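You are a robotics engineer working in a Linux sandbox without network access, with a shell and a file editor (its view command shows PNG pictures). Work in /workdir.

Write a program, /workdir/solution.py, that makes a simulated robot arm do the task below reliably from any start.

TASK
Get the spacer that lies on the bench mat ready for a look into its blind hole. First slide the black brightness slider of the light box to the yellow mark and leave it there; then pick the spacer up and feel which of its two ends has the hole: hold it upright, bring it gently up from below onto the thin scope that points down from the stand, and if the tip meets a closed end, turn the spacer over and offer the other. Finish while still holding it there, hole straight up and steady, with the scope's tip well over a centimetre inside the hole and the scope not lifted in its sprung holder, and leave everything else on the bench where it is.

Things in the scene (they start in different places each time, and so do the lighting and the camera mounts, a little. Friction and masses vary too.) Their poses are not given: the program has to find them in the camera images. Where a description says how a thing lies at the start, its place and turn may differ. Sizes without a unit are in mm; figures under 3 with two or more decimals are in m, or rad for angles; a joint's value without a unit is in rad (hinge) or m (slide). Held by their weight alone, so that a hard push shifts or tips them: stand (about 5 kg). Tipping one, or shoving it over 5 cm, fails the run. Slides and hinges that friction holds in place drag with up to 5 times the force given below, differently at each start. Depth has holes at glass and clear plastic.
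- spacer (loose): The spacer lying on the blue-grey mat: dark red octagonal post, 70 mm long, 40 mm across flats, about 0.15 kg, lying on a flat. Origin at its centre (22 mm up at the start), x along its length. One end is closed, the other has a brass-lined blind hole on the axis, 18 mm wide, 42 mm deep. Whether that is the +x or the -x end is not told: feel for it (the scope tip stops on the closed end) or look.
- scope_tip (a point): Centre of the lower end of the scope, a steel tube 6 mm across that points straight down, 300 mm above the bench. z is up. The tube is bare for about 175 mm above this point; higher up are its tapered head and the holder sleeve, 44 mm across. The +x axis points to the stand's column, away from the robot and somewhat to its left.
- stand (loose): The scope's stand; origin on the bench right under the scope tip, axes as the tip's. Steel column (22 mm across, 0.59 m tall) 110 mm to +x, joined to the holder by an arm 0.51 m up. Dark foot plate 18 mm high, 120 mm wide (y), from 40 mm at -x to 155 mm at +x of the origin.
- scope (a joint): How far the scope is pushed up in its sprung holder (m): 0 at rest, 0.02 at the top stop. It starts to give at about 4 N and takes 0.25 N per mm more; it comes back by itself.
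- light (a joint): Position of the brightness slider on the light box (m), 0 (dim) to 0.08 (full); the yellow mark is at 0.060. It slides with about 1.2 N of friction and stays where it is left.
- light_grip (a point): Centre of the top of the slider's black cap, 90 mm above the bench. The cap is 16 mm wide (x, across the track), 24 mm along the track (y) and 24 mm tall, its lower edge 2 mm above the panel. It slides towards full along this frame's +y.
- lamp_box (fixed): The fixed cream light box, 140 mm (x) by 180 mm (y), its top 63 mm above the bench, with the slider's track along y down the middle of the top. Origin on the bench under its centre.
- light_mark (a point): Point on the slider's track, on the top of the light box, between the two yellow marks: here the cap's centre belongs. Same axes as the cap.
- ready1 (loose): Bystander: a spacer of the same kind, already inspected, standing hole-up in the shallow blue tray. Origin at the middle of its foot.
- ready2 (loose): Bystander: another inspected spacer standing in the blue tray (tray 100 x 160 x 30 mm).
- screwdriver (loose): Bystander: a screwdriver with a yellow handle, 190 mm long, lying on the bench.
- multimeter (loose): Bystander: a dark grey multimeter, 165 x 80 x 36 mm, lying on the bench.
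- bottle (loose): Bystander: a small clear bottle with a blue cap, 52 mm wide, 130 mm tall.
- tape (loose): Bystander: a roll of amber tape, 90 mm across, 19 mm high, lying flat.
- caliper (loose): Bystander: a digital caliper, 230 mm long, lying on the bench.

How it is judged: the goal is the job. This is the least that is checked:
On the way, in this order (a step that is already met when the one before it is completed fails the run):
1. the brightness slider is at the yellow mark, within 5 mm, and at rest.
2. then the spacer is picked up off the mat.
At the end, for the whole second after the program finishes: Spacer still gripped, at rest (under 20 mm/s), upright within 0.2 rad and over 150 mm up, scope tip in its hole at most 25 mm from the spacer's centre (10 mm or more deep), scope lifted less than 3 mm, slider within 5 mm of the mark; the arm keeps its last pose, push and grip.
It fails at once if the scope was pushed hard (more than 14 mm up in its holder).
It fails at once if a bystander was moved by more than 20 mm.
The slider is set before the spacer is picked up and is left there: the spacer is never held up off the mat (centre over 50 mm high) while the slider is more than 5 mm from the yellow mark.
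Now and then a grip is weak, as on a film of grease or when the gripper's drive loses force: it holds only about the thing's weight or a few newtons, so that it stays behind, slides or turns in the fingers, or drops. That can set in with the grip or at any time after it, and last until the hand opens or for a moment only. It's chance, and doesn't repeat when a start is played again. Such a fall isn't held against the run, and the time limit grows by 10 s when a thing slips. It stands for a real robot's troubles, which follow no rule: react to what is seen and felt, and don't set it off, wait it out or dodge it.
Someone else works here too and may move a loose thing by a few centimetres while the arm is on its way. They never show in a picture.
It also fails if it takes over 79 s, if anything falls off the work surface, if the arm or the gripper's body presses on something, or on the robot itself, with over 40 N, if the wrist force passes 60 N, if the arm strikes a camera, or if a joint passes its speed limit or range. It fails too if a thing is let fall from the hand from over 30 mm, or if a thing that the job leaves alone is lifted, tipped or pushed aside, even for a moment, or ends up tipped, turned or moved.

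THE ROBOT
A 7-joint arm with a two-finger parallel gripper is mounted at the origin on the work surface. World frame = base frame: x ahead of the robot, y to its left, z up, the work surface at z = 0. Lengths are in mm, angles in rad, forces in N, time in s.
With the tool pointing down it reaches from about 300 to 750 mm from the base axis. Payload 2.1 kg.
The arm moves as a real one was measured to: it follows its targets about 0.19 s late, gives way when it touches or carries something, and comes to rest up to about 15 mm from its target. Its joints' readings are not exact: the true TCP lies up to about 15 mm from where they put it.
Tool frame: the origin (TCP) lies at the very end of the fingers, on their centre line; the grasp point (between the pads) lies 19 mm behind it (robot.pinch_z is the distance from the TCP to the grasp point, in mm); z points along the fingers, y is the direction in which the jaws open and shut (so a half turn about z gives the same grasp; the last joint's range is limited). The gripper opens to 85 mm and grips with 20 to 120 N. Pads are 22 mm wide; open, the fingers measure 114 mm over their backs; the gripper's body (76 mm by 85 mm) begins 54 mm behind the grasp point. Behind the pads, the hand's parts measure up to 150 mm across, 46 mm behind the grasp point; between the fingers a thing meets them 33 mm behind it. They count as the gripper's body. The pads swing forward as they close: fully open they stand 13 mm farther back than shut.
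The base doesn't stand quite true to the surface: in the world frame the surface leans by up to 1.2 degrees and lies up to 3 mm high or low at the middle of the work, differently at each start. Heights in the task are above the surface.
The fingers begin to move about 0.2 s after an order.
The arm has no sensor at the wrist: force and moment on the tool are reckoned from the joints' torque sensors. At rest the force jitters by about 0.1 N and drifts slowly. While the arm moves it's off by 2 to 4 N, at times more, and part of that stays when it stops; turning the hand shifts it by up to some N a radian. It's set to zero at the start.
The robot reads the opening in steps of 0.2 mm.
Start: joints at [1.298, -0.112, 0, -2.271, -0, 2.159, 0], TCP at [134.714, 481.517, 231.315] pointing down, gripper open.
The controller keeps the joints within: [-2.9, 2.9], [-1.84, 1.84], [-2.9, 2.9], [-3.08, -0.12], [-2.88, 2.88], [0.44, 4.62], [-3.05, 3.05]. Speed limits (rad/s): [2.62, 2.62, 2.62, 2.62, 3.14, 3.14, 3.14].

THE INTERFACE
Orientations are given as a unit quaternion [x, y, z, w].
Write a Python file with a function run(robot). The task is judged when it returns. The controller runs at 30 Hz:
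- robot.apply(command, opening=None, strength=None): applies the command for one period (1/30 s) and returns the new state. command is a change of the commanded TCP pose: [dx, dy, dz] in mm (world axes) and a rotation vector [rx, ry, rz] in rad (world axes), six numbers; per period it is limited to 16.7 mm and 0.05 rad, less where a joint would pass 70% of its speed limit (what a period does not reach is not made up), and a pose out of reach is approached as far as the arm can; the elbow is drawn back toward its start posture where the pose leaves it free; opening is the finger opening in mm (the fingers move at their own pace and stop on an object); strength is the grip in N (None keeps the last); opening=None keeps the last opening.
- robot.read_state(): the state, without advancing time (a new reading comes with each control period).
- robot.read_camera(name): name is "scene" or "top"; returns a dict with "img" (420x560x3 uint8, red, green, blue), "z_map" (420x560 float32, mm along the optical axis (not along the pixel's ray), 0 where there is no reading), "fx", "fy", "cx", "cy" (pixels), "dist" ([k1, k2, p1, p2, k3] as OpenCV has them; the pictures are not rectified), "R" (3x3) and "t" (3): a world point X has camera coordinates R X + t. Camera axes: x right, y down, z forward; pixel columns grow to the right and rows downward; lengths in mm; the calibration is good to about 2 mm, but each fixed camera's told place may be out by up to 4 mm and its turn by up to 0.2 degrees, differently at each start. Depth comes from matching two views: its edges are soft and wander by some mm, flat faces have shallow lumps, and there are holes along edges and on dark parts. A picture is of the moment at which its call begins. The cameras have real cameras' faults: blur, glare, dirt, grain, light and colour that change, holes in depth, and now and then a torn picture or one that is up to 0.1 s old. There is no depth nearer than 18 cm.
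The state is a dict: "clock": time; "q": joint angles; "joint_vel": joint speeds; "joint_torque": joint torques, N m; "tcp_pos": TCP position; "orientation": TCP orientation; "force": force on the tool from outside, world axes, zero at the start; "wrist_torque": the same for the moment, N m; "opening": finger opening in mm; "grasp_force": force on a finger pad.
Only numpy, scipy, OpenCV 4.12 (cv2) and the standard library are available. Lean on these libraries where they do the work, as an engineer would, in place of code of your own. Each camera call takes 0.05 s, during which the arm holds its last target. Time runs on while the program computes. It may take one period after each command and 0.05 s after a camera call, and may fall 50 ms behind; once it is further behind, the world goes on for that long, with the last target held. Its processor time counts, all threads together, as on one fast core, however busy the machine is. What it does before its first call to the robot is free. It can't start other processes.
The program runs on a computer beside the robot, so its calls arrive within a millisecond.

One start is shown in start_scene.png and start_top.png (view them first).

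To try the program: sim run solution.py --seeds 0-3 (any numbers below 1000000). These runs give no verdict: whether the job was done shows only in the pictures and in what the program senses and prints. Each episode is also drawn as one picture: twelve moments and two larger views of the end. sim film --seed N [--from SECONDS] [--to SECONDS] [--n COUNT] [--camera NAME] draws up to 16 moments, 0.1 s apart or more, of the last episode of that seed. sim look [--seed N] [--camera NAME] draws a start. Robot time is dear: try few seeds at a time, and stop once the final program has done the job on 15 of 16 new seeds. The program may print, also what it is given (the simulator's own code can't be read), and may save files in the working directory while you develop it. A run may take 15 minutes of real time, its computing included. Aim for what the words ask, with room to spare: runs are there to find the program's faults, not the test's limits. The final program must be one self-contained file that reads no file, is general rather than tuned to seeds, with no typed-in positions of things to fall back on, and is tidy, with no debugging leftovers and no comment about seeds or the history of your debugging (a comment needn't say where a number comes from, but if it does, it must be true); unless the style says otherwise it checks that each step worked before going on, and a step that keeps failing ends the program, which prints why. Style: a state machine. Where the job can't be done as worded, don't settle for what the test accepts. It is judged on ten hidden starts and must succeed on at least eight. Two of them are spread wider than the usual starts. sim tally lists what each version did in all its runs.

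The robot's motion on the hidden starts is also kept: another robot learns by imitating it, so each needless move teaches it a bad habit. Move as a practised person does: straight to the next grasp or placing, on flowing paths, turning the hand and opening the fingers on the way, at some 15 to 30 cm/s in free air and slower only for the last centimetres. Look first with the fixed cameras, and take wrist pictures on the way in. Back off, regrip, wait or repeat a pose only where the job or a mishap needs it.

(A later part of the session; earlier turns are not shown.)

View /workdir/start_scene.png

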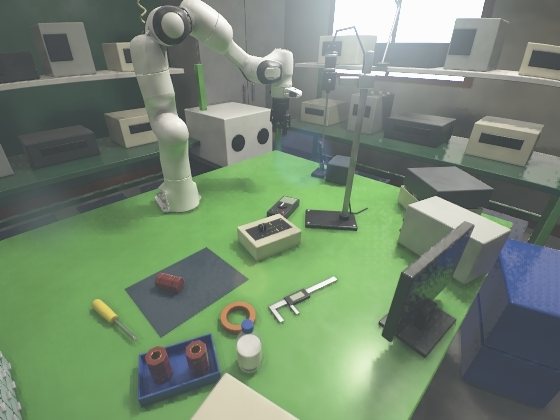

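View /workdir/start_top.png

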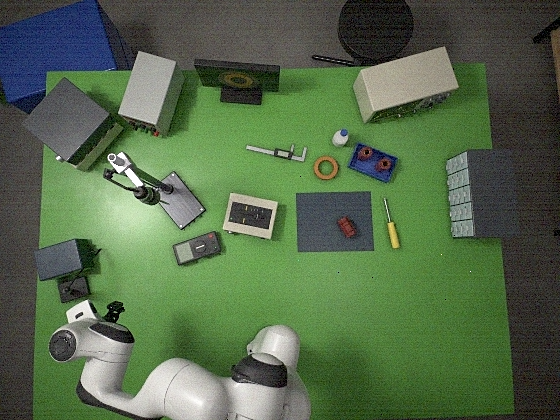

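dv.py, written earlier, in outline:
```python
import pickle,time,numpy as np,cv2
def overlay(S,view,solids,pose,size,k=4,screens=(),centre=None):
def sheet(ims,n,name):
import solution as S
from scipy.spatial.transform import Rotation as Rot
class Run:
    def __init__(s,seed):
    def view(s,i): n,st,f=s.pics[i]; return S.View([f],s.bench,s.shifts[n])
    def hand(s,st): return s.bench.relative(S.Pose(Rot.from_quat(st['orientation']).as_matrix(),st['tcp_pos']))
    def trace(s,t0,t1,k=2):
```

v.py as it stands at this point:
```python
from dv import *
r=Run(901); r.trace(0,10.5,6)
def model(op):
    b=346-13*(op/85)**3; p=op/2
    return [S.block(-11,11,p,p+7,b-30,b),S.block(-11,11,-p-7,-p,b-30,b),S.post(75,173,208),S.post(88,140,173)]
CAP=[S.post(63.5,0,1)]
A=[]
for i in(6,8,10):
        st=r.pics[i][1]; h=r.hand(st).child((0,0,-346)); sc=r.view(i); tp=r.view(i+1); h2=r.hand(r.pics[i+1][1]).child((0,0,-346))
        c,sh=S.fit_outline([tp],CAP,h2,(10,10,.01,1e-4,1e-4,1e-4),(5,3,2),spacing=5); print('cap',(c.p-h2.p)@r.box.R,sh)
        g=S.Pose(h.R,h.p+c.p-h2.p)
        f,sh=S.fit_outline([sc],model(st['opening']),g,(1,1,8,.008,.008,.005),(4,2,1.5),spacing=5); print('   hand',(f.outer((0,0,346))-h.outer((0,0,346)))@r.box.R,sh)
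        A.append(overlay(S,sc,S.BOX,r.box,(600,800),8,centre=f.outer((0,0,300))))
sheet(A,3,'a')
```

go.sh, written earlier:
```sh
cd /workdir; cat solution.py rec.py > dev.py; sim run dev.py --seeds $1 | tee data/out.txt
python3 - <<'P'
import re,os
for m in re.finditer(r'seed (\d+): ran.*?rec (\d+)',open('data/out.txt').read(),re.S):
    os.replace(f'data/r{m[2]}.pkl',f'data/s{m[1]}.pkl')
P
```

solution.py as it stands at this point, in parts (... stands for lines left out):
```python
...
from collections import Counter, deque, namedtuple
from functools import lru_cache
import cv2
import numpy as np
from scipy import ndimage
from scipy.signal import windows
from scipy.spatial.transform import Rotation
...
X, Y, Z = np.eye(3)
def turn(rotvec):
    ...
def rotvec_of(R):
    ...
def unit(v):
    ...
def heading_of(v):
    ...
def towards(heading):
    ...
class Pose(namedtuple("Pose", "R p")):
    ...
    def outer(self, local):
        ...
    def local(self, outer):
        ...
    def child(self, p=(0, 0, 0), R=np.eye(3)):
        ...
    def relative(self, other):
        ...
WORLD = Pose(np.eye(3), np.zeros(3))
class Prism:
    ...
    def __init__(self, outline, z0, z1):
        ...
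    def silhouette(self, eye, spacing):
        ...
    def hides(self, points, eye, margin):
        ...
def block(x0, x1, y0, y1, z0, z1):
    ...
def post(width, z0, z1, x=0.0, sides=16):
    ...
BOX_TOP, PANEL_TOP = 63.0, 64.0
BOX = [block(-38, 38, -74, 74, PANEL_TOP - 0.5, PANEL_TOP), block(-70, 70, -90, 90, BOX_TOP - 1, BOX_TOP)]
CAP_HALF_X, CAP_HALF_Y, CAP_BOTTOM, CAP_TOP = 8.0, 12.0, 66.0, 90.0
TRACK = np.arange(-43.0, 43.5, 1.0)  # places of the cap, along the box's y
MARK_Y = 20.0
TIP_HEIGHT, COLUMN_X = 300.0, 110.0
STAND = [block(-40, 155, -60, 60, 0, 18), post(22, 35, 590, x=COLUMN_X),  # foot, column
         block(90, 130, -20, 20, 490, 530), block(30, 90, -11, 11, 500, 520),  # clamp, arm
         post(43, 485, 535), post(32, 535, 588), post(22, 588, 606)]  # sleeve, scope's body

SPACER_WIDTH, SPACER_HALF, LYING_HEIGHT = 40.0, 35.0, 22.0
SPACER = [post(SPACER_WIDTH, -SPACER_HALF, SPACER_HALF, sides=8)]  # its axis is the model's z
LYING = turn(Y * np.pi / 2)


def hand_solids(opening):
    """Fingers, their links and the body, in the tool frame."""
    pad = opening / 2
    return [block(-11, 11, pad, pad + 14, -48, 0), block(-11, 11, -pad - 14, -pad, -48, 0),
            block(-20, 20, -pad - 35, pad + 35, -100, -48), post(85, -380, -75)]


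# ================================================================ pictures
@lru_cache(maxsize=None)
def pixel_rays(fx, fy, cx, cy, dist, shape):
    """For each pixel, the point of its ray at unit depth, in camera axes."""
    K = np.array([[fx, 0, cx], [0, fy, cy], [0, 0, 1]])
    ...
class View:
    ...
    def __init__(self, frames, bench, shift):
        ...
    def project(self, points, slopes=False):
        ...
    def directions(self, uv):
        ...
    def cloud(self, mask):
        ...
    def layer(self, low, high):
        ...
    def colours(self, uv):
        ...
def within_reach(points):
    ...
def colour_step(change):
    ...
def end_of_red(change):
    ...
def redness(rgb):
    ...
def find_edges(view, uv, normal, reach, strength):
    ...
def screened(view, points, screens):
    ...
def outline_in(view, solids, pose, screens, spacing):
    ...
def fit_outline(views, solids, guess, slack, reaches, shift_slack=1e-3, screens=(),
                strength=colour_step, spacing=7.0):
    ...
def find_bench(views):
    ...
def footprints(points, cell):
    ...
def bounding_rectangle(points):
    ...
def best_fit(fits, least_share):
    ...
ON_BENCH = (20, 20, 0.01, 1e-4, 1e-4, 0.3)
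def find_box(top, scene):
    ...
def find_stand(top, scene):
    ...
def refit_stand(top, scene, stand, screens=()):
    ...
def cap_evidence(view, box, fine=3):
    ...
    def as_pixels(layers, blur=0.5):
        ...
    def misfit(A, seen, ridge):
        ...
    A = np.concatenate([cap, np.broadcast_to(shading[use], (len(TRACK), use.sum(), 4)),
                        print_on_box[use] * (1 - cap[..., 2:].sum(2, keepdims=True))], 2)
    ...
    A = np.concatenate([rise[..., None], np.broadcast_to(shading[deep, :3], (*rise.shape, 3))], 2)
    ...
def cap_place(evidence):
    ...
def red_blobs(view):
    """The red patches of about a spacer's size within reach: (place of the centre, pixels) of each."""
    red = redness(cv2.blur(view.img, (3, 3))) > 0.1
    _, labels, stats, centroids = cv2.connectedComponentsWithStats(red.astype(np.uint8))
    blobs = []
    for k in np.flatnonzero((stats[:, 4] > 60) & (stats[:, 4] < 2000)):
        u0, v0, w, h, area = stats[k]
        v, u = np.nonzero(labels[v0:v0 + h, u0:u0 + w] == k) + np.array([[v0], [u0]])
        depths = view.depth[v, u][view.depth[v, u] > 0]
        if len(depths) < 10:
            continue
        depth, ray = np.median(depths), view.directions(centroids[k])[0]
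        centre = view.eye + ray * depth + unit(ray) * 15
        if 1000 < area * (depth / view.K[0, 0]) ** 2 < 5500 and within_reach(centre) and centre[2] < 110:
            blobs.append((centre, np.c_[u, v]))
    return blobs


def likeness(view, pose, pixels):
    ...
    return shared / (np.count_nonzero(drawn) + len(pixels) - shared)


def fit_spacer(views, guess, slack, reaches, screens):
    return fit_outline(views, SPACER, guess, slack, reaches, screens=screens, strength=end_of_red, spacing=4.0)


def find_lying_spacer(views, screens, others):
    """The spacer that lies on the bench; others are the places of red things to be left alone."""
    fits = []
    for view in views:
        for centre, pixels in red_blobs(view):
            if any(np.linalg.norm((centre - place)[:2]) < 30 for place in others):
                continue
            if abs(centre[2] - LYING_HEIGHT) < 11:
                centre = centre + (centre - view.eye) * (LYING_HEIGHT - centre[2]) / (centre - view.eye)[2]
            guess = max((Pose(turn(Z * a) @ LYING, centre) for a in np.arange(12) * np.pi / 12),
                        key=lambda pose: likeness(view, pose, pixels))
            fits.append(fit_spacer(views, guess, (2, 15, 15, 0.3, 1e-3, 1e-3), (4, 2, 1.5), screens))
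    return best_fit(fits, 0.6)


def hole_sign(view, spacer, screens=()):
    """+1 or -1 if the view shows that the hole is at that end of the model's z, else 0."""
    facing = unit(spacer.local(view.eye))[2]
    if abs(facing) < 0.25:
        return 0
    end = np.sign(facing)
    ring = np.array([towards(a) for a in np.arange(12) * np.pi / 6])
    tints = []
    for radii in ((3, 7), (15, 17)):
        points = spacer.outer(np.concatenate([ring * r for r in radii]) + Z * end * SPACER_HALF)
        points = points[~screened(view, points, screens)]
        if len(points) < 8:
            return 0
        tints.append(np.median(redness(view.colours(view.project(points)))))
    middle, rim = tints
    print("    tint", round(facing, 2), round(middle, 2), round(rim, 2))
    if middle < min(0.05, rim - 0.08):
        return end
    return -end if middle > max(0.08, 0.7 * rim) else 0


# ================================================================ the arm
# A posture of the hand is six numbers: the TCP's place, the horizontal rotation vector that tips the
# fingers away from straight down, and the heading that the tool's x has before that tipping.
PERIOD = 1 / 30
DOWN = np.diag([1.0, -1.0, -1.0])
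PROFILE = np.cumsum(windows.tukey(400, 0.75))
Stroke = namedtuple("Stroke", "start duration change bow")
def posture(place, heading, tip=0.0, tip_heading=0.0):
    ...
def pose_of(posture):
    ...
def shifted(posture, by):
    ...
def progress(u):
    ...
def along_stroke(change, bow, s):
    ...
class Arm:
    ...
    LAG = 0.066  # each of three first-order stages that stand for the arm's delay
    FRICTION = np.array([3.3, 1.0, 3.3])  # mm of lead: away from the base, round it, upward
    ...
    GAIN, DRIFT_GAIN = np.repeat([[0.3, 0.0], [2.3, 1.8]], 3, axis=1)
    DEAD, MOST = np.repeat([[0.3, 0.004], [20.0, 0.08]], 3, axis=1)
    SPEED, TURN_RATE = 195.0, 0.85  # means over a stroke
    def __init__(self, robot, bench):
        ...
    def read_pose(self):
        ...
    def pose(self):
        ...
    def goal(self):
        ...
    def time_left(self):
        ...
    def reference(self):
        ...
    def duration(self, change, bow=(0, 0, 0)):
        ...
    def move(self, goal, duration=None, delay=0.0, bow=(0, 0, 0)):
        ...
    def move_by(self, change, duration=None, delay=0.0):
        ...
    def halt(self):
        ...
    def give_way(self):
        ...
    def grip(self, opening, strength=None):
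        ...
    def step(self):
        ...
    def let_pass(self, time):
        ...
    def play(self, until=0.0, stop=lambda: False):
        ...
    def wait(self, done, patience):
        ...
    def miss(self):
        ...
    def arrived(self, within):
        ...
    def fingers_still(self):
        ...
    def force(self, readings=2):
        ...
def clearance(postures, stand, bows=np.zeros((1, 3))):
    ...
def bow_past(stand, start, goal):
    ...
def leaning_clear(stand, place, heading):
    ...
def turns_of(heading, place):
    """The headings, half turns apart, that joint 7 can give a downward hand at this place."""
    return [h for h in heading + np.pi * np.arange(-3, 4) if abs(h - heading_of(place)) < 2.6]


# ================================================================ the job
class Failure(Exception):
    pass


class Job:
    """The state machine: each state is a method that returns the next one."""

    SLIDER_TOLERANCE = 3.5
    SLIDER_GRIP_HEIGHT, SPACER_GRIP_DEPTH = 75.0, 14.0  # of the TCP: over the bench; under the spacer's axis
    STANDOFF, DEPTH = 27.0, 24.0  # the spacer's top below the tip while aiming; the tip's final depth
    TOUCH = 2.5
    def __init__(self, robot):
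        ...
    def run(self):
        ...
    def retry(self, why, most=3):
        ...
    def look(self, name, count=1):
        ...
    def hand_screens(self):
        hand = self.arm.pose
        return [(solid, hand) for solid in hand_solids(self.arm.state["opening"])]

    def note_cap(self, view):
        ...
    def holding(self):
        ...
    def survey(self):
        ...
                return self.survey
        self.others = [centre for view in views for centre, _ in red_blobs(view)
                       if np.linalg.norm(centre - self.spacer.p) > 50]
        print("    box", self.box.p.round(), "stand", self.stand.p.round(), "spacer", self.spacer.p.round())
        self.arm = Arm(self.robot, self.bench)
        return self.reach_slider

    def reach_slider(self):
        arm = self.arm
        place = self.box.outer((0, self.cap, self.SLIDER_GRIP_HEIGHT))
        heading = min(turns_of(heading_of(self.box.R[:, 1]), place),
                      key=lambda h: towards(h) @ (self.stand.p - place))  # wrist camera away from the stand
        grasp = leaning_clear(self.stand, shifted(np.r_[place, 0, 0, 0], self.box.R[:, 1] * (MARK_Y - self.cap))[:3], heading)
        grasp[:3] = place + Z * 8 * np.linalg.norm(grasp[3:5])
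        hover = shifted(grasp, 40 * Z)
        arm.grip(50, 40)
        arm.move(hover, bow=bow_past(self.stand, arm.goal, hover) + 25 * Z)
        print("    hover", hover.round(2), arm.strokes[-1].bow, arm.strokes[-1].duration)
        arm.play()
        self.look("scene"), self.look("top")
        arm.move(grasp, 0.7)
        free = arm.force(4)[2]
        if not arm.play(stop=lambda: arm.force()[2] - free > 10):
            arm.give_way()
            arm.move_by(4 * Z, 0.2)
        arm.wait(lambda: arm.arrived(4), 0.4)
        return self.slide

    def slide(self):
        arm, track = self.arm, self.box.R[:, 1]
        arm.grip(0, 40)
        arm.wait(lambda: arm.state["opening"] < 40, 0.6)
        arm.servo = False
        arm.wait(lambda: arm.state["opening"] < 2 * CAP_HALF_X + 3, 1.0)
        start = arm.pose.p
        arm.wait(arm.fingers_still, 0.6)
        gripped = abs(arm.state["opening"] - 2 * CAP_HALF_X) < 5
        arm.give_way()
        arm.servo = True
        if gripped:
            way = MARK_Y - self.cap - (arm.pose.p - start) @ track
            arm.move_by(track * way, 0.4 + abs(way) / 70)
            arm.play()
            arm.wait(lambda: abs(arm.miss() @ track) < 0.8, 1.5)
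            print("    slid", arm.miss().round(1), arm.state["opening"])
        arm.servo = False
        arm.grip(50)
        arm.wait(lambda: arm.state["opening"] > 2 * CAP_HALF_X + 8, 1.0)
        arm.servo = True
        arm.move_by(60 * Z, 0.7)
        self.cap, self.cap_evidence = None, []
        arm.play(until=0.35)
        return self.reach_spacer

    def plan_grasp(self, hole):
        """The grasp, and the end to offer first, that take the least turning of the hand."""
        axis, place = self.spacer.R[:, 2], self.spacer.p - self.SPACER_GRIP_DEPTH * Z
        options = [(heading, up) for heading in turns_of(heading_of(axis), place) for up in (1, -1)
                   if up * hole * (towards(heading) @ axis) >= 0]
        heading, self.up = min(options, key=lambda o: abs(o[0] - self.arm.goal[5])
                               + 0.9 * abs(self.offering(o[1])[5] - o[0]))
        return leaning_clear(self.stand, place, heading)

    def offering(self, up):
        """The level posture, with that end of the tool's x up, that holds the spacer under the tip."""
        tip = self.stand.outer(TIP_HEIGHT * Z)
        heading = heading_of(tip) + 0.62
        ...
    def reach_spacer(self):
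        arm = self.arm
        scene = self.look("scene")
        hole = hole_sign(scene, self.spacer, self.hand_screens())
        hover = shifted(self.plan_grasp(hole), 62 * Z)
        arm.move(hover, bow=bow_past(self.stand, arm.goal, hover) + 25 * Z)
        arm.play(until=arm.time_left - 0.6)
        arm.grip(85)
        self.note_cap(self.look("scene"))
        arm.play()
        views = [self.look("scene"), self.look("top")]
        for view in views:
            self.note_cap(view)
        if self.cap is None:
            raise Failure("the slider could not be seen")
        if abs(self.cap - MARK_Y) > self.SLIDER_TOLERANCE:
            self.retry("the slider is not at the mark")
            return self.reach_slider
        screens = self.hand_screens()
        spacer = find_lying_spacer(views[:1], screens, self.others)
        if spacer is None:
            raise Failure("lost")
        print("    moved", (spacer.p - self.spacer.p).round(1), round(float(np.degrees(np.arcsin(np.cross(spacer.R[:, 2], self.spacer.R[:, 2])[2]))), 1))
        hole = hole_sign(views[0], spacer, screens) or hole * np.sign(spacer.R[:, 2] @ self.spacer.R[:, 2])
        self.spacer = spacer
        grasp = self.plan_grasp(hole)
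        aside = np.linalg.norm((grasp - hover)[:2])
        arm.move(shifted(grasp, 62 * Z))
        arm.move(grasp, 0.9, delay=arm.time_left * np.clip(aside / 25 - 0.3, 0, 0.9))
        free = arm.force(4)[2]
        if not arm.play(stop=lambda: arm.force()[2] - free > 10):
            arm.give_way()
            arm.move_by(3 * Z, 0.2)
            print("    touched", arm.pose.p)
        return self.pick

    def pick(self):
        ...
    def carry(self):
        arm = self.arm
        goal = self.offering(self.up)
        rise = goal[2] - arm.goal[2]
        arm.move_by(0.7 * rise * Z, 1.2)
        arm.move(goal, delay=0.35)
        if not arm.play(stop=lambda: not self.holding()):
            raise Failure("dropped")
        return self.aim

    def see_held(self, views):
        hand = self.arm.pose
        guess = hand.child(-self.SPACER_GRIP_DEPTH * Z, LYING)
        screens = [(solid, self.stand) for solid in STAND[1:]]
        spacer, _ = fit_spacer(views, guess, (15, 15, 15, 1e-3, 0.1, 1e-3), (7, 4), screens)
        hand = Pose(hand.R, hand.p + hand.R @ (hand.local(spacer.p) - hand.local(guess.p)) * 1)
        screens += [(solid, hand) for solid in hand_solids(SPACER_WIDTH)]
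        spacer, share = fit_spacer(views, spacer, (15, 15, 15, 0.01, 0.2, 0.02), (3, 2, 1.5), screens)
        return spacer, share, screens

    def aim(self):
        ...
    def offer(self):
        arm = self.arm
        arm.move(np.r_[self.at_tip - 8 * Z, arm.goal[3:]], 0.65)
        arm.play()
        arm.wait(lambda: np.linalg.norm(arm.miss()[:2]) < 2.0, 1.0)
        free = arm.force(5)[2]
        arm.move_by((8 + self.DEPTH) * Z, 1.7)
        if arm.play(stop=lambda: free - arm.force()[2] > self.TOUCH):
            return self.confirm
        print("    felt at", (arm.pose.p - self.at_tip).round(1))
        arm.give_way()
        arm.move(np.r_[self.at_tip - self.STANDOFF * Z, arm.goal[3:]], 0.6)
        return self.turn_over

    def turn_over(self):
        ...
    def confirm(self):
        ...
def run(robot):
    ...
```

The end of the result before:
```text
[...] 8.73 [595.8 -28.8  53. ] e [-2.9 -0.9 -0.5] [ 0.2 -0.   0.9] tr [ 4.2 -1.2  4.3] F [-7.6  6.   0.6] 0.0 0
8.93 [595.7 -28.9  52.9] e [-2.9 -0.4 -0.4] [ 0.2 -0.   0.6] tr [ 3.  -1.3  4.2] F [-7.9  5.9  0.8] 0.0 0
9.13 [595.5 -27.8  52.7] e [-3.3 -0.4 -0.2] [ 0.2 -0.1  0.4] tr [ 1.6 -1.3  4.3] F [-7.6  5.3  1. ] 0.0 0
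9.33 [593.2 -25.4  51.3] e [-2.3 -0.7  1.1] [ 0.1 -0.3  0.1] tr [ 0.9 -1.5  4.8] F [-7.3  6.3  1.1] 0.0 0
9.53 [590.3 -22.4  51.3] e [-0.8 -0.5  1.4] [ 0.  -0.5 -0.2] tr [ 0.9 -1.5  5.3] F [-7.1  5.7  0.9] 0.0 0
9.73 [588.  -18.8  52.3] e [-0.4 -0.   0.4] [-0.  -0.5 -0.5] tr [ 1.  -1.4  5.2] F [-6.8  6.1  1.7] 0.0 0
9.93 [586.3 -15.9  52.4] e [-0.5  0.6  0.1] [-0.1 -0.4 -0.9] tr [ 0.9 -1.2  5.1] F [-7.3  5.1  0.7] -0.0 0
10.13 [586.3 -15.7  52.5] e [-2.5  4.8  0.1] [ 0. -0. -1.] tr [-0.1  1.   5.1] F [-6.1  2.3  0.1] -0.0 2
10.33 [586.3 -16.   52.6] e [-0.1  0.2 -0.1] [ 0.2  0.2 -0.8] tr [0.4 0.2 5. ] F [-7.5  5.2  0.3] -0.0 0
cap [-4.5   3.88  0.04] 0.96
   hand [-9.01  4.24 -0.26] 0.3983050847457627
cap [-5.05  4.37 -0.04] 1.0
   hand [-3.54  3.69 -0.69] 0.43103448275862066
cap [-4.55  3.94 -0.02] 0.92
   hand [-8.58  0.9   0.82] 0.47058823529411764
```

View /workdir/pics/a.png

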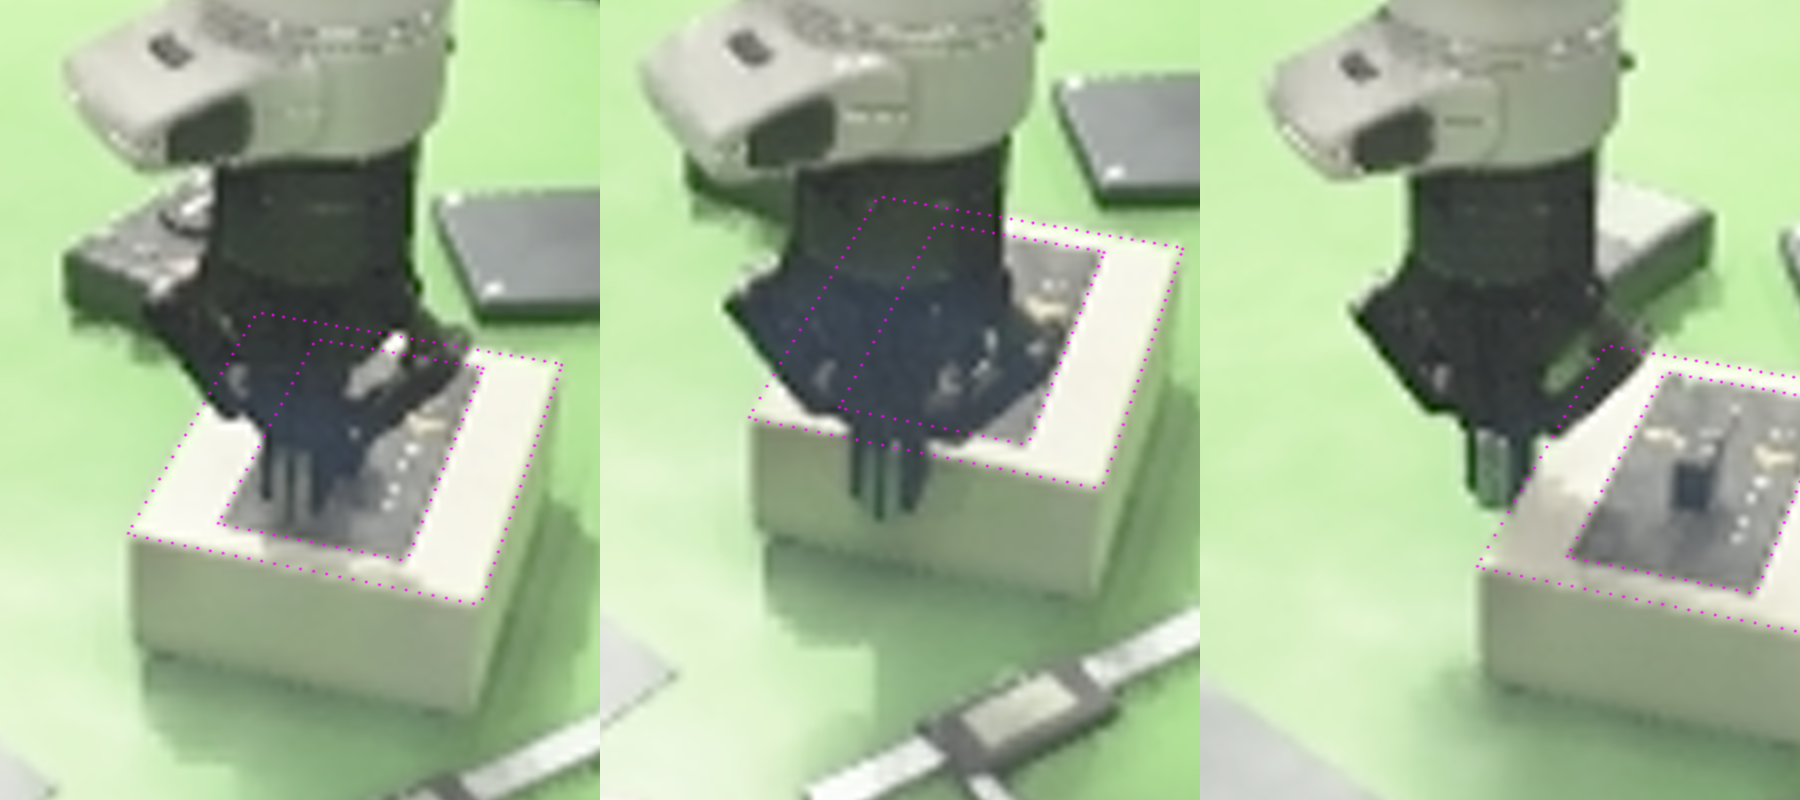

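```bash
cd /workdir; cat > v.py <<'E'
from dv import *
def resid(v,pose,rad,zs):
    e=pose.local(v.eye); a0=np.arctan2(e[1],e[0]); out=[]
    for z in zs:
        P=pose.outer([(rad*np.cos(a0+a),rad*np.sin(a0+a),z+dz) for a in np.linspace(-.4,.4,9) for dz in(-4,0,4)])
        uv=np.round(v.project(P)).astype(int); d=v.depth[uv[:,1],uv[:,0]]; m=d>0
        out.append(np.median((d-((P-v.eye)@v.R.T)[:,2])[m]) if m.sum()>5 else np.nan)
    return np.array(out)
def pl(v,P):
    uv=np.round(v.project(P)).astype(int); d=v.depth[uv[:,1],uv[:,0]]; return np.median((d-((P-v.eye)@v.R.T)[:,2])[d>0]).round(1)
zs=(-150,-185,-200,-235,-260,-290)
for i in range(8):
    d=pickle.load(open(f'data/cap{i}.pkl','rb')); st=d['state']; sc=S.View(d['scene'][:3],S.WORLD,(0,0))
    print('start',i,resid(sc,S.Pose(Rot.from_quat(st['orientation']).as_matrix(),st['tcp_pos']),44,zs))
for seed,ids in((0,(6,8,9,10,13,15)),(1,(6,8,9,10)),(901,(6,8,10))):
    r=Run(seed); print('box',pl(r.view(4),r.box.outer([(x,y,63) for x in(-55,-50,50,55) for y in range(-70,70,5)])),pl(r.view(1),r.box.outer([(x,y,63) for x in(-55,-50,50,55) for y in range(-70,70,5)])))
    for i in ids: print(seed,i,resid(r.view(i),r.hand(r.pics[i][1]),44,zs))
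log,pics=pickle.load(open('data/exp1.pkl','rb')); A=[]
def model(op):
    b=-13*(op/85)**3; p=op/2
    return [S.block(-11,11,p,p+7,b-30,b),S.block(-11,11,-p-7,-p,b-30,b),S.post(75,-173,-138),S.post(88,-206,-173)]
r=Run(0)
for s,a,b in pics[3:]:
    for n,f in(('scene',a),('top',b)):
        A.append(overlay(S,S.View([f],r.bench,r.shifts[n]),model(s['opening']),r.hand(s),(800,520),8))
sheet(A,2,'a')
E
python3 v.py
```

View /workdir/pics/a.png

```text
start 0 [  7.08   3.8    4.69 -21.61 -26.23 -22.15]
start 1 [16.48  5.61  6.67  2.86  3.34 -5.18]
start 2 [ 4.87  4.76 -0.84  0.36 -8.51 -4.49]
start 3 [  5.75  -3.45  -8.24  -2.52 -16.06 -16.84]
start 4 [14.39  2.63  3.08  6.21 -3.17 -7.64]
start 5 [  7.39  -0.87  -0.88   0.33  -5.83 -15.6 ]
start 6 [  2.6   -8.81  -6.9   -2.99  -5.36 -17.72]
start 7 [  6.45  -3.53  -2.23  -0.3  -11.69 -21.18]
box -7.1 7.0
0 6 [10.35  2.94  0.11  0.36  0.29 -5.32]
0 8 [ 7.26  4.5   0.28 -2.01 -3.96 -3.51]
0 9 [ 9.39 -2.29 -3.11 -2.46 -1.79 -3.92]
0 10 [10.69  3.54  2.8   2.98  1.5  -0.42]
0 13 [6.13 4.92 0.45 1.93 4.89 2.75]
0 15 [ 6.12  5.42 -1.18  1.84  4.71  1.73]
box -9.8 0.9
1 6 [10.65 -1.34 -2.54  2.78 -1.37  0.72]
1 8 [11.73  2.3   2.29  3.35  1.78 -0.33]
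1 9 [11.59  0.5   0.87  4.03  2.29 -2.79]
1 10 [12.77  5.55  5.63  5.62  4.19 -0.39]
box -9.9 1.1
901 6 [10.87  2.49  0.28  2.82 -0.43 -0.4 ]
901 8 [11.64  2.91  2.21  3.49  2.58 -1.27]
901 10 [11.81  4.52 -0.94  3.87  1.2  -0.32]
```

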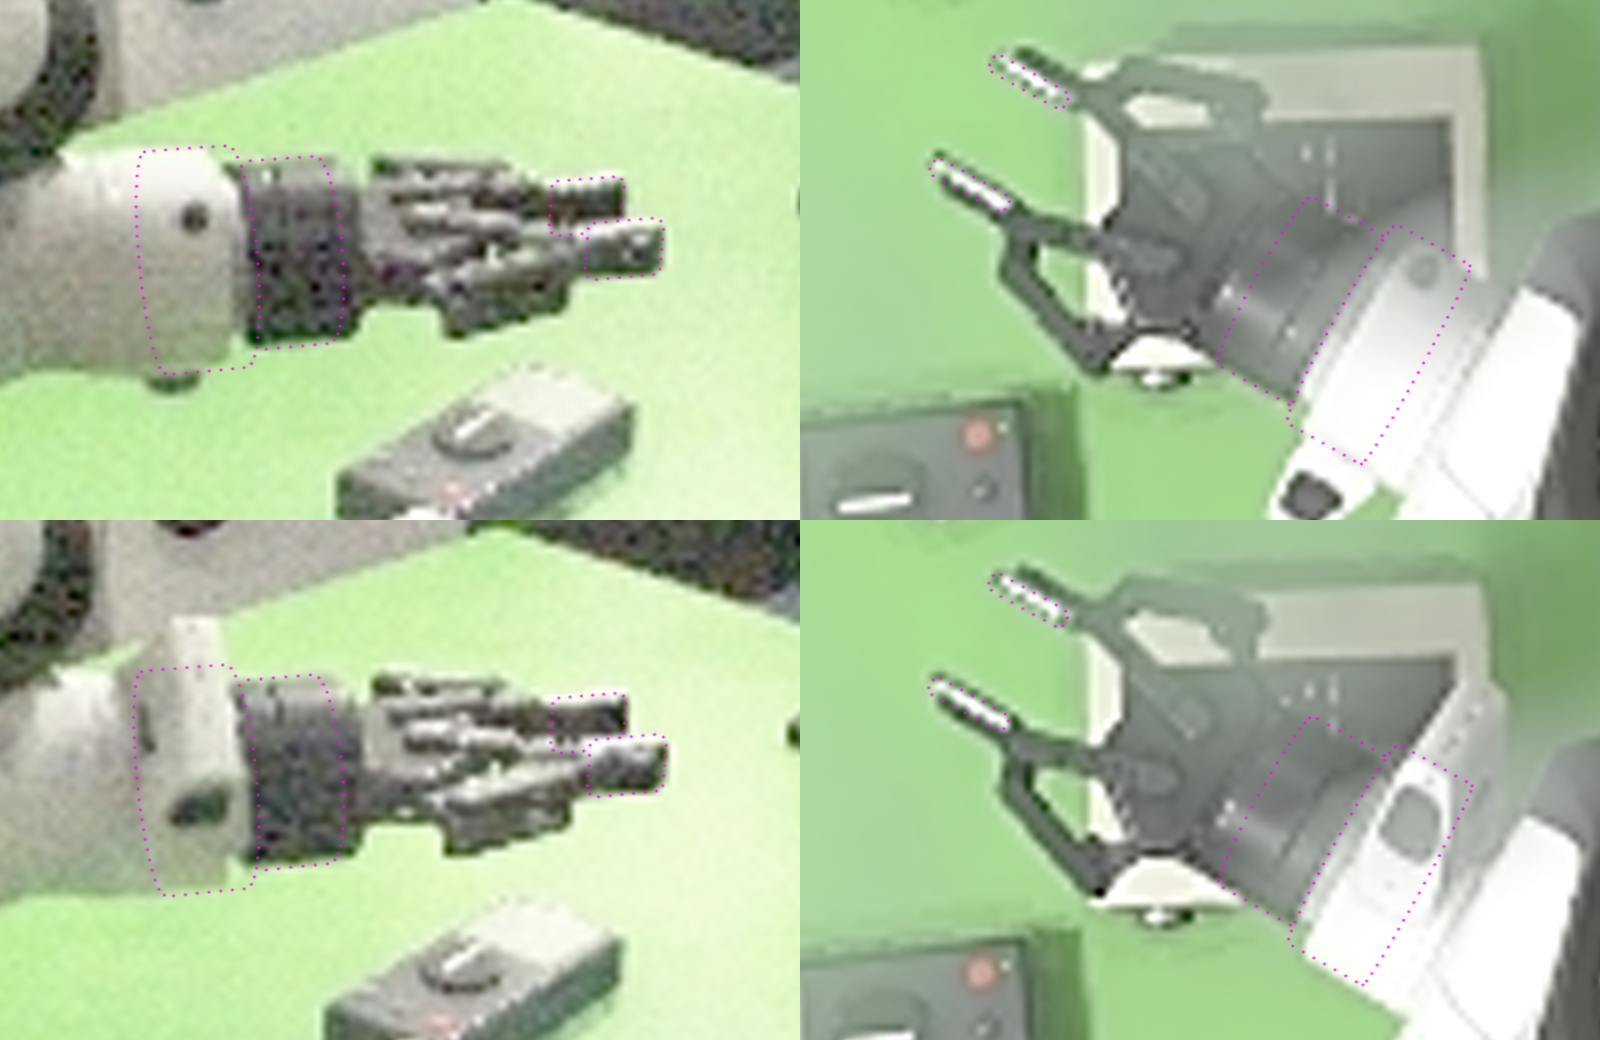

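```bash
cd /workdir; python3 - <<'E'
s=open('solution.py').read()
def rep(a,b,new):
    global s
    i=s.index(a); j=s.index(b,i); s=s[:i]+new+s[j:]
rep('def hole_sign','# ================================================================ the arm','''def red_match(view, pose, screens, places):
    """How well red fills the spacer's silhouette, and not its surroundings, with it at each of the places."""
    half, scale = 44, 16
    corner = np.round(view.project(pose.p)[0]) - half

    def drawn(solid, frame):
        mask = np.zeros((2 * half + 1,) * 2, np.uint8)
        hull = cv2.convexHull(np.round((view.project(frame.outer(solid.corners)) - corner) * scale).astype(np.int32))
        return cv2.fillConvexPoly(mask, hull, 1, shift=4)

    body = drawn(SPACER[0], pose)
    template = body - 0.6 * (cv2.dilate(body, np.ones((7, 7), np.uint8)) - body)
    patch = cv2.getRectSubPix(view.img, body.shape, tuple(corner + half))
    red = np.clip(redness(cv2.blur(patch, (2, 2))) / 0.1, 0, 1)
    inner = slice(half - 22, half + 23)
    match = cv2.filter2D(red, -1, template[inner, inner], borderType=cv2.BORDER_CONSTANT) / body.sum()
    return ndimage.map_coordinates(match, (view.project(places) - corner).T[::-1], order=1)


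def find_held_spacer(views, expected, screens):
    """The spacer in the fingers, which may have slid, or turned about the jaws' axis (the model's y)."""
    steps = np.arange(-30, 31, 5.0)
    places = expected.outer(np.stack(np.meshgrid(steps, steps[2:-2], steps), -1).reshape(-1, 3))
    score = sum(red_match(view, expected, screens, places) for view in views)
    guess = Pose(expected.R, places[score.argmax()])
    print("    match", score.max().round(2), expected.local(guess.p).round())
    return fit_spacer(views, guess, (6, 6, 6, 0.01, 0.02, 0.02), (3, 2, 1.5), screens)


def hole_sign(view, spacer, screens=()):
    """+1 or -1 if the view shows that the hole is at that end of the model's z, else 0.

    The brass lining is yellower than the body, and a closed end is not.
    """
    eye = unit(spacer.local(view.eye))
    if abs(eye[2]) < 0.25:
        return 0
    end = np.sign(eye[2])
    ring = np.array([towards(a) for a in np.arange(12) * np.pi / 6])
    middle = np.r_[3 * ring, 7 * ring, 10 * ring] + Z * end * SPACER_HALF
    if abs(eye[2]) > 0.85:
        body = np.r_[15 * ring, 17 * ring] + Z * end * SPACER_HALF
    else:
        body = np.concatenate([20 * ring[ring @ unit(eye * (1, 1, 0)) > 0.4] + Z * z for z in range(-28, 29, 8)])
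    tints = []
    for points in (spacer.outer(middle), spacer.outer(body)):
        points = points[~screened(view, points, screens)]
        if len(points) < 8:
            return 0
        r, g, b = view.colours(view.project(points)).mean(0)
        tints.append(np.arctan2(g - b, r - g))
    yellower = tints[0] - tints[1]
    print("    tint", round(eye[2], 2), np.round(tints, 2))
    return end if yellower > 0.4 else -end if abs(yellower) < 0.2 else 0


''')
rep('def find_lying_spacer','def red_match','''def find_lying_spacer(views, screens=(), others=(), last=None):
    """The spacer that lies on the bench; others are the places of red things to be left alone."""
    guesses = [] if last is None else [last]
    for view in views:
        for centre, pixels in red_blobs(view):
            if any(np.linalg.norm((centre - place)[:2]) < 30 for place in others):
                continue
            if abs(centre[2] - LYING_HEIGHT) < 11:
                centre = centre + (centre - view.eye) * (LYING_HEIGHT - centre[2]) / (centre - view.eye)[2]
            guesses.append(max((Pose(turn(Z * a) @ LYING, centre) for a in np.arange(12) * np.pi / 12),
                               key=lambda pose: likeness(view, pose, pixels)))
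    fits = [fit_spacer(views, guess, (1, 15, 15, 0.3, 1e-3, 1e-3), (4, 2, 1.5), screens) for guess in guesses]
    print("    fits", [round(float(f[1]), 2) for f in fits])
    return best_fit(fits, 0.55)


''')
s=s.replace("red = redness(cv2.blur(view.img, (3, 3))) > 0.1","red = redness(cv2.blur(view.img, (3, 3))) > 0.06")
rep('    def reach_slider','    def plan_grasp','''    def reach_slider(self):
        arm = self.arm
        place = self.box.outer((0, self.cap, PANEL_TOP))
        heading = min(turns_of(heading_of(self.box.R[:, 1]), place),
                      key=lambda h: towards(h) @ (self.stand.p - place))  # wrist camera away from the stand
        touch = leaning_clear(self.stand, self.box.outer((0, MARK_Y, PANEL_TOP)), heading)
        touch[:3] = place + Z * (11 * np.linalg.norm(touch[3:5]) - pads_back(self.SLIDER_OPENING))
        hover = shifted(touch, 50 * Z)
        arm.grip(self.SLIDER_OPENING, 40)
        arm.move(hover, bow=bow_past(self.stand, arm.goal, hover) + 30 * Z)
        arm.play(until=0.3)
        arm.move(shifted(touch, 20 * Z), 0.7)
        arm.play(until=0.3)
        arm.move(shifted(touch, -25 * Z), 1.6)
        arm.play(until=1.35)
        free = arm.force(5)[2]
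        if arm.play(stop=lambda: arm.force()[2] - free > 3.5):
            raise Failure("no panel")
        arm.give_way()
        arm.offset[2] += touch[2] - arm.pose.p[2]
        arm.move_by(10 * Z, 0.35)
        print("    z offset", arm.offset.round(1))
        return self.slide

    def slide(self):
        arm, across, track = self.arm, self.box.R[:, 0], self.box.R[:, 1]
        arm.play(until=0.2)
        arm.grip(0, 40)
        arm.play()
        arm.wait(lambda: arm.state["opening"] < 2 * CAP_HALF_X + 16, 0.6)
        arm.servo = False
        arm.wait(lambda: arm.state["opening"] < 2 * CAP_HALF_X + 3, 1.0)
        start = arm.pose.p
        arm.wait(arm.fingers_still, 0.6)
        gripped = abs(arm.state["opening"] - 2 * CAP_HALF_X) < 5
        arm.give_way()
        arm.servo = True
        if gripped:
            way = MARK_Y - self.cap - (arm.pose.p - start) @ track
            arm.offset -= across * self.box.local(arm.pose.p)[0]
            drift = arm.drift.copy()
            arm.move_by(track * way, 0.4 + abs(way) / 60)
            arm.play()
            arm.wait(lambda: arm.miss() @ track < 0.8, 2.0)
            print("    slid", (arm.miss() @ self.box.R).round(1), arm.state["opening"], arm.offset.round(1))
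            arm.drift = drift
            arm.give_way()
        arm.grip(self.SLIDER_OPENING)
        arm.wait(lambda: arm.state["opening"] > 2 * CAP_HALF_X + 5, 1.0)
        arm.move_by(60 * Z, 0.7)
        self.cap, self.cap_evidence = None, []
        arm.play(until=0.35)
        return self.reach_spacer

''')
s=s.replace('''def hand_solids(opening):
    """Fingers, their links and the body, in the tool frame."""
    pad = opening / 2
    return [block(-11, 11, pad, pad + 14, -48, 0), block(-11, 11, -pad - 14, -pad, -48, 0),
            block(-20, 20, -pad - 35, pad + 35, -100, -48), post(85, -380, -75)]
''','''def pads_back(opening):
    """How far behind the TCP the fingers end."""
    return 13 * (opening / 85) ** 2.5


def hand_solids(opening):
    """Fingers, their links and the body, in the tool frame."""
    pad, end = opening / 2, -pads_back(opening)
    return [block(-11, 11, pad, pad + 8, -50, end), block(-11, 11, -pad - 8, -pad, -50, end),
            block(-20, 20, -pad - 35, pad + 35, -100, -50), post(85, -380, -75)]
''')
s=s.replace("SLIDER_GRIP_HEIGHT, SPACER_GRIP_DEPTH = 75.0, 14.0  # of the TCP: over the bench; under the spacer's axis","SLIDER_OPENING = 56.0\n    SPACER_GRIP_DEPTH = 15.0").replace("27.0, 24.0","40.0, 24.0")
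s=s.replace("hand = self.arm.pose\n        return [(solid, hand)","hand = self.arm.read_pose()\n        return [(solid, hand)")
s=s.replace("find_lying_spacer(views[:1], screens, self.others)","find_lying_spacer(views[:1], screens, self.others, self.spacer)")
s=s.replace("        goal = self.offering(self.up)\n","        arm.offset[:] = 0\n        goal = self.offering(self.up)\n")
rep('    def see_held','    def aim','''    def see_held(self, views):
        screens = self.hand_screens() + [(solid, self.stand) for solid in STAND[1:]]
        return *find_held_spacer(views, self.arm.pose.child(-self.SPACER_GRIP_DEPTH * Z, LYING), screens), screens

''')
s=s.replace("arm.goal[3:]], 0.65)","arm.goal[3:]], 0.8)")
open('solution.py','w').write(s)
E
bash go.sh 1-4
```

```text
seed 1: ran (11.35 s, 0.15 s of it while the program computed)
  peaks (forces smoothed over 0.04 s; joint_speed as a share of its limit): {'wrist_N': 17.0, 'joint_speed': 0.26}
  printed:
      0.0 s  survey
        cap -21.0
        cap -19.7
        fits [0.44, 0.29, 0.84, 0.8, 0.38, 0.35]
        box [536.  87.  -2.] stand [440. 344.   2.] spacer [ 507. -218.   21.]
      0.5 s  reach_slider
        z offset [  0.    0.  -13.3]
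      4.5 s  slide
        slid [-0.8  0.7  0.2] 14.910000000000002 [ -9.4  -4.6 -13.3]
      7.9 s  reach_spacer
        tint -0.28 [0.45 0.18]
        cap 21.3
        cap 22.0
        cap 19.0
        fits [0.39, 0.41]
    stopped: lost
    rec 545112
seed 2: ran (28.57 s, 0.2 s of it while the program computed)
  peaks (forces smoothed over 0.04 s; joint_speed as a share of its limit): {'wrist_N': 15.86, 'joint_speed': 0.44}; upsets: ['spacer was moved 19 mm at 10.9 s']
  printed:
      0.0 s  survey
        cap -30.0
        cap -30.3
        fits [0.44, 0.31, 0.93, 0.9, 0.44, 0.38]
        box [450.  50.  -1.] stand [426. 345.  -1.] spacer [ 444. -312.   22.]
      0.4 s  reach_slider
        z offset [ 0.   0.  -7.9]
      5.3 s  slide
        slid [-0.   0.8 -0.3] 15.33 [-7.5  4.3 -7.9]
      9.4 s  reach_spacer
        cap 18.9
        cap 18.8
        cap 18.2
        fits [0.37, 0.93]
        moved [17.2 -8.1  0. ] 1.4
     12.9 s  pick
     13.5 s  carry
     17.7 s  aim
        stand [ 0.1 -0.   0.1] 0.84
        match 0.94 [-5.  0. -0.]
        tint -0.97 [0.12 0.25]
        held [  9.2  -1.  -12.8] [ 1. -0.  0.] 0.7 way [-1.7  0.1 50.2] -1.0
     18.2 s  offer
        felt at [2.1 1.1 0.6]
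     20.1 s  turn_over
             the tip met a closed end
     24.2 s  aim
        stand [ 0.1 -0.  -0.1] 0.84
        match 1.0 [-5.  0. 15.]
        tint 0.97 [0.41 0.3 ]
        held [  4.2   1.7 -14.7] [ 1. -0. -0.] 0.77 way [ 0.1  2.3 25.1] -1.0
     24.3 s  offer
     27.1 s  confirm
        match 0.93 [-0.  5.  5.]
        tip in spacer [-0.1 -0.2 10.9] [-0.01 -0.01  1.  ] 0.74
    done: the scope is in the spacer's hole
    rec 544472
seed 3: ran (21.15 s, 0.18 s of it while the program computed)
  peaks (forces smoothed over 0.04 s; joint_speed as a share of its limit): {'wrist_N': 12.89, 'joint_speed': 0.41}; upsets: ['spacer was moved 25 mm at 10.2 s']
  printed:
      0.0 s  survey
        cap -14.0
        cap -14.9
        fits [0.35, 0.33, 0.94, 0.09, 0.23, 0.94, 0.52, 0.33]
        box [607.  39.  -3.] stand [452. 181.  -2.] spacer [ 443. -290.   21.]
      0.5 s  reach_slider
        z offset [ 0.   0.  -6.5]
      5.5 s  slide
        slid [-0.6  0.8 -0.2] 15.120000000000001 [-7.4  0.5 -6.5]
      9.1 s  reach_spacer
        cap 18.0
        cap 18.0
        cap 18.1
        fits [0.28, 0.98]
        moved [-12.8  21.6   0.8] 3.2
     12.7 s  pick
     13.3 s  carry
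     16.4 s  aim
        stand [-0.4 -0.2 -0.2] 0.82
        match 0.81 [-5. -0.  5.]
        tint -0.98 [0.45 0.19]
        held [  4.1   1.3 -12.5] [ 1.    0.   -0.01] 0.81 way [-0.  -2.3 44.1] -0.0
     16.9 s  offer
     19.8 s  confirm
        match 0.85 [-5. -0.  5.]
        tip in spacer [-0.7  1.4 -9.9] [ 0.  0. -1.] 0.79
    done: the scope is in the spacer's hole
    rec 523525
seed 4: ran (13.54 s, 0.17 s of it while the program computed)
  peaks (forces smoothed over 0.04 s; joint_speed as a share of its limit): {'wrist_N': 22.05, 'joint_speed': 0.41}
  printed:
      0.0 s  survey
        cap -9.0
        cap -9.0
        fits [0.31, 0.47, 0.86, 0.86, 0.47, 0.37]
        box [633.  -7.  -2.] stand [543. 351.  -2.] spacer [ 398. -220.   22.]
      0.5 s  reach_slider
        z offset [  0.    0.  -35.6]
      4.9 s  slide
      6.5 s  reach_spacer
        tint -0.71 [0.7  0.11]
        cap -9.0
        cap -9.0
        cap -9.0
             the slider is not at the mark
      8.6 s  reach_slider
    stopped: no panel
    rec 553209
seed 1 drawn, picture: /workdir/pics/film_17_1.png
seed 2 drawn, picture: /workdir/pics/film_17_2.png
seed 3 drawn, picture: /workdir/pics/film_17_3.png
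seed 4 drawn, picture: /workdir/pics/film_17_4.png
4 run
```

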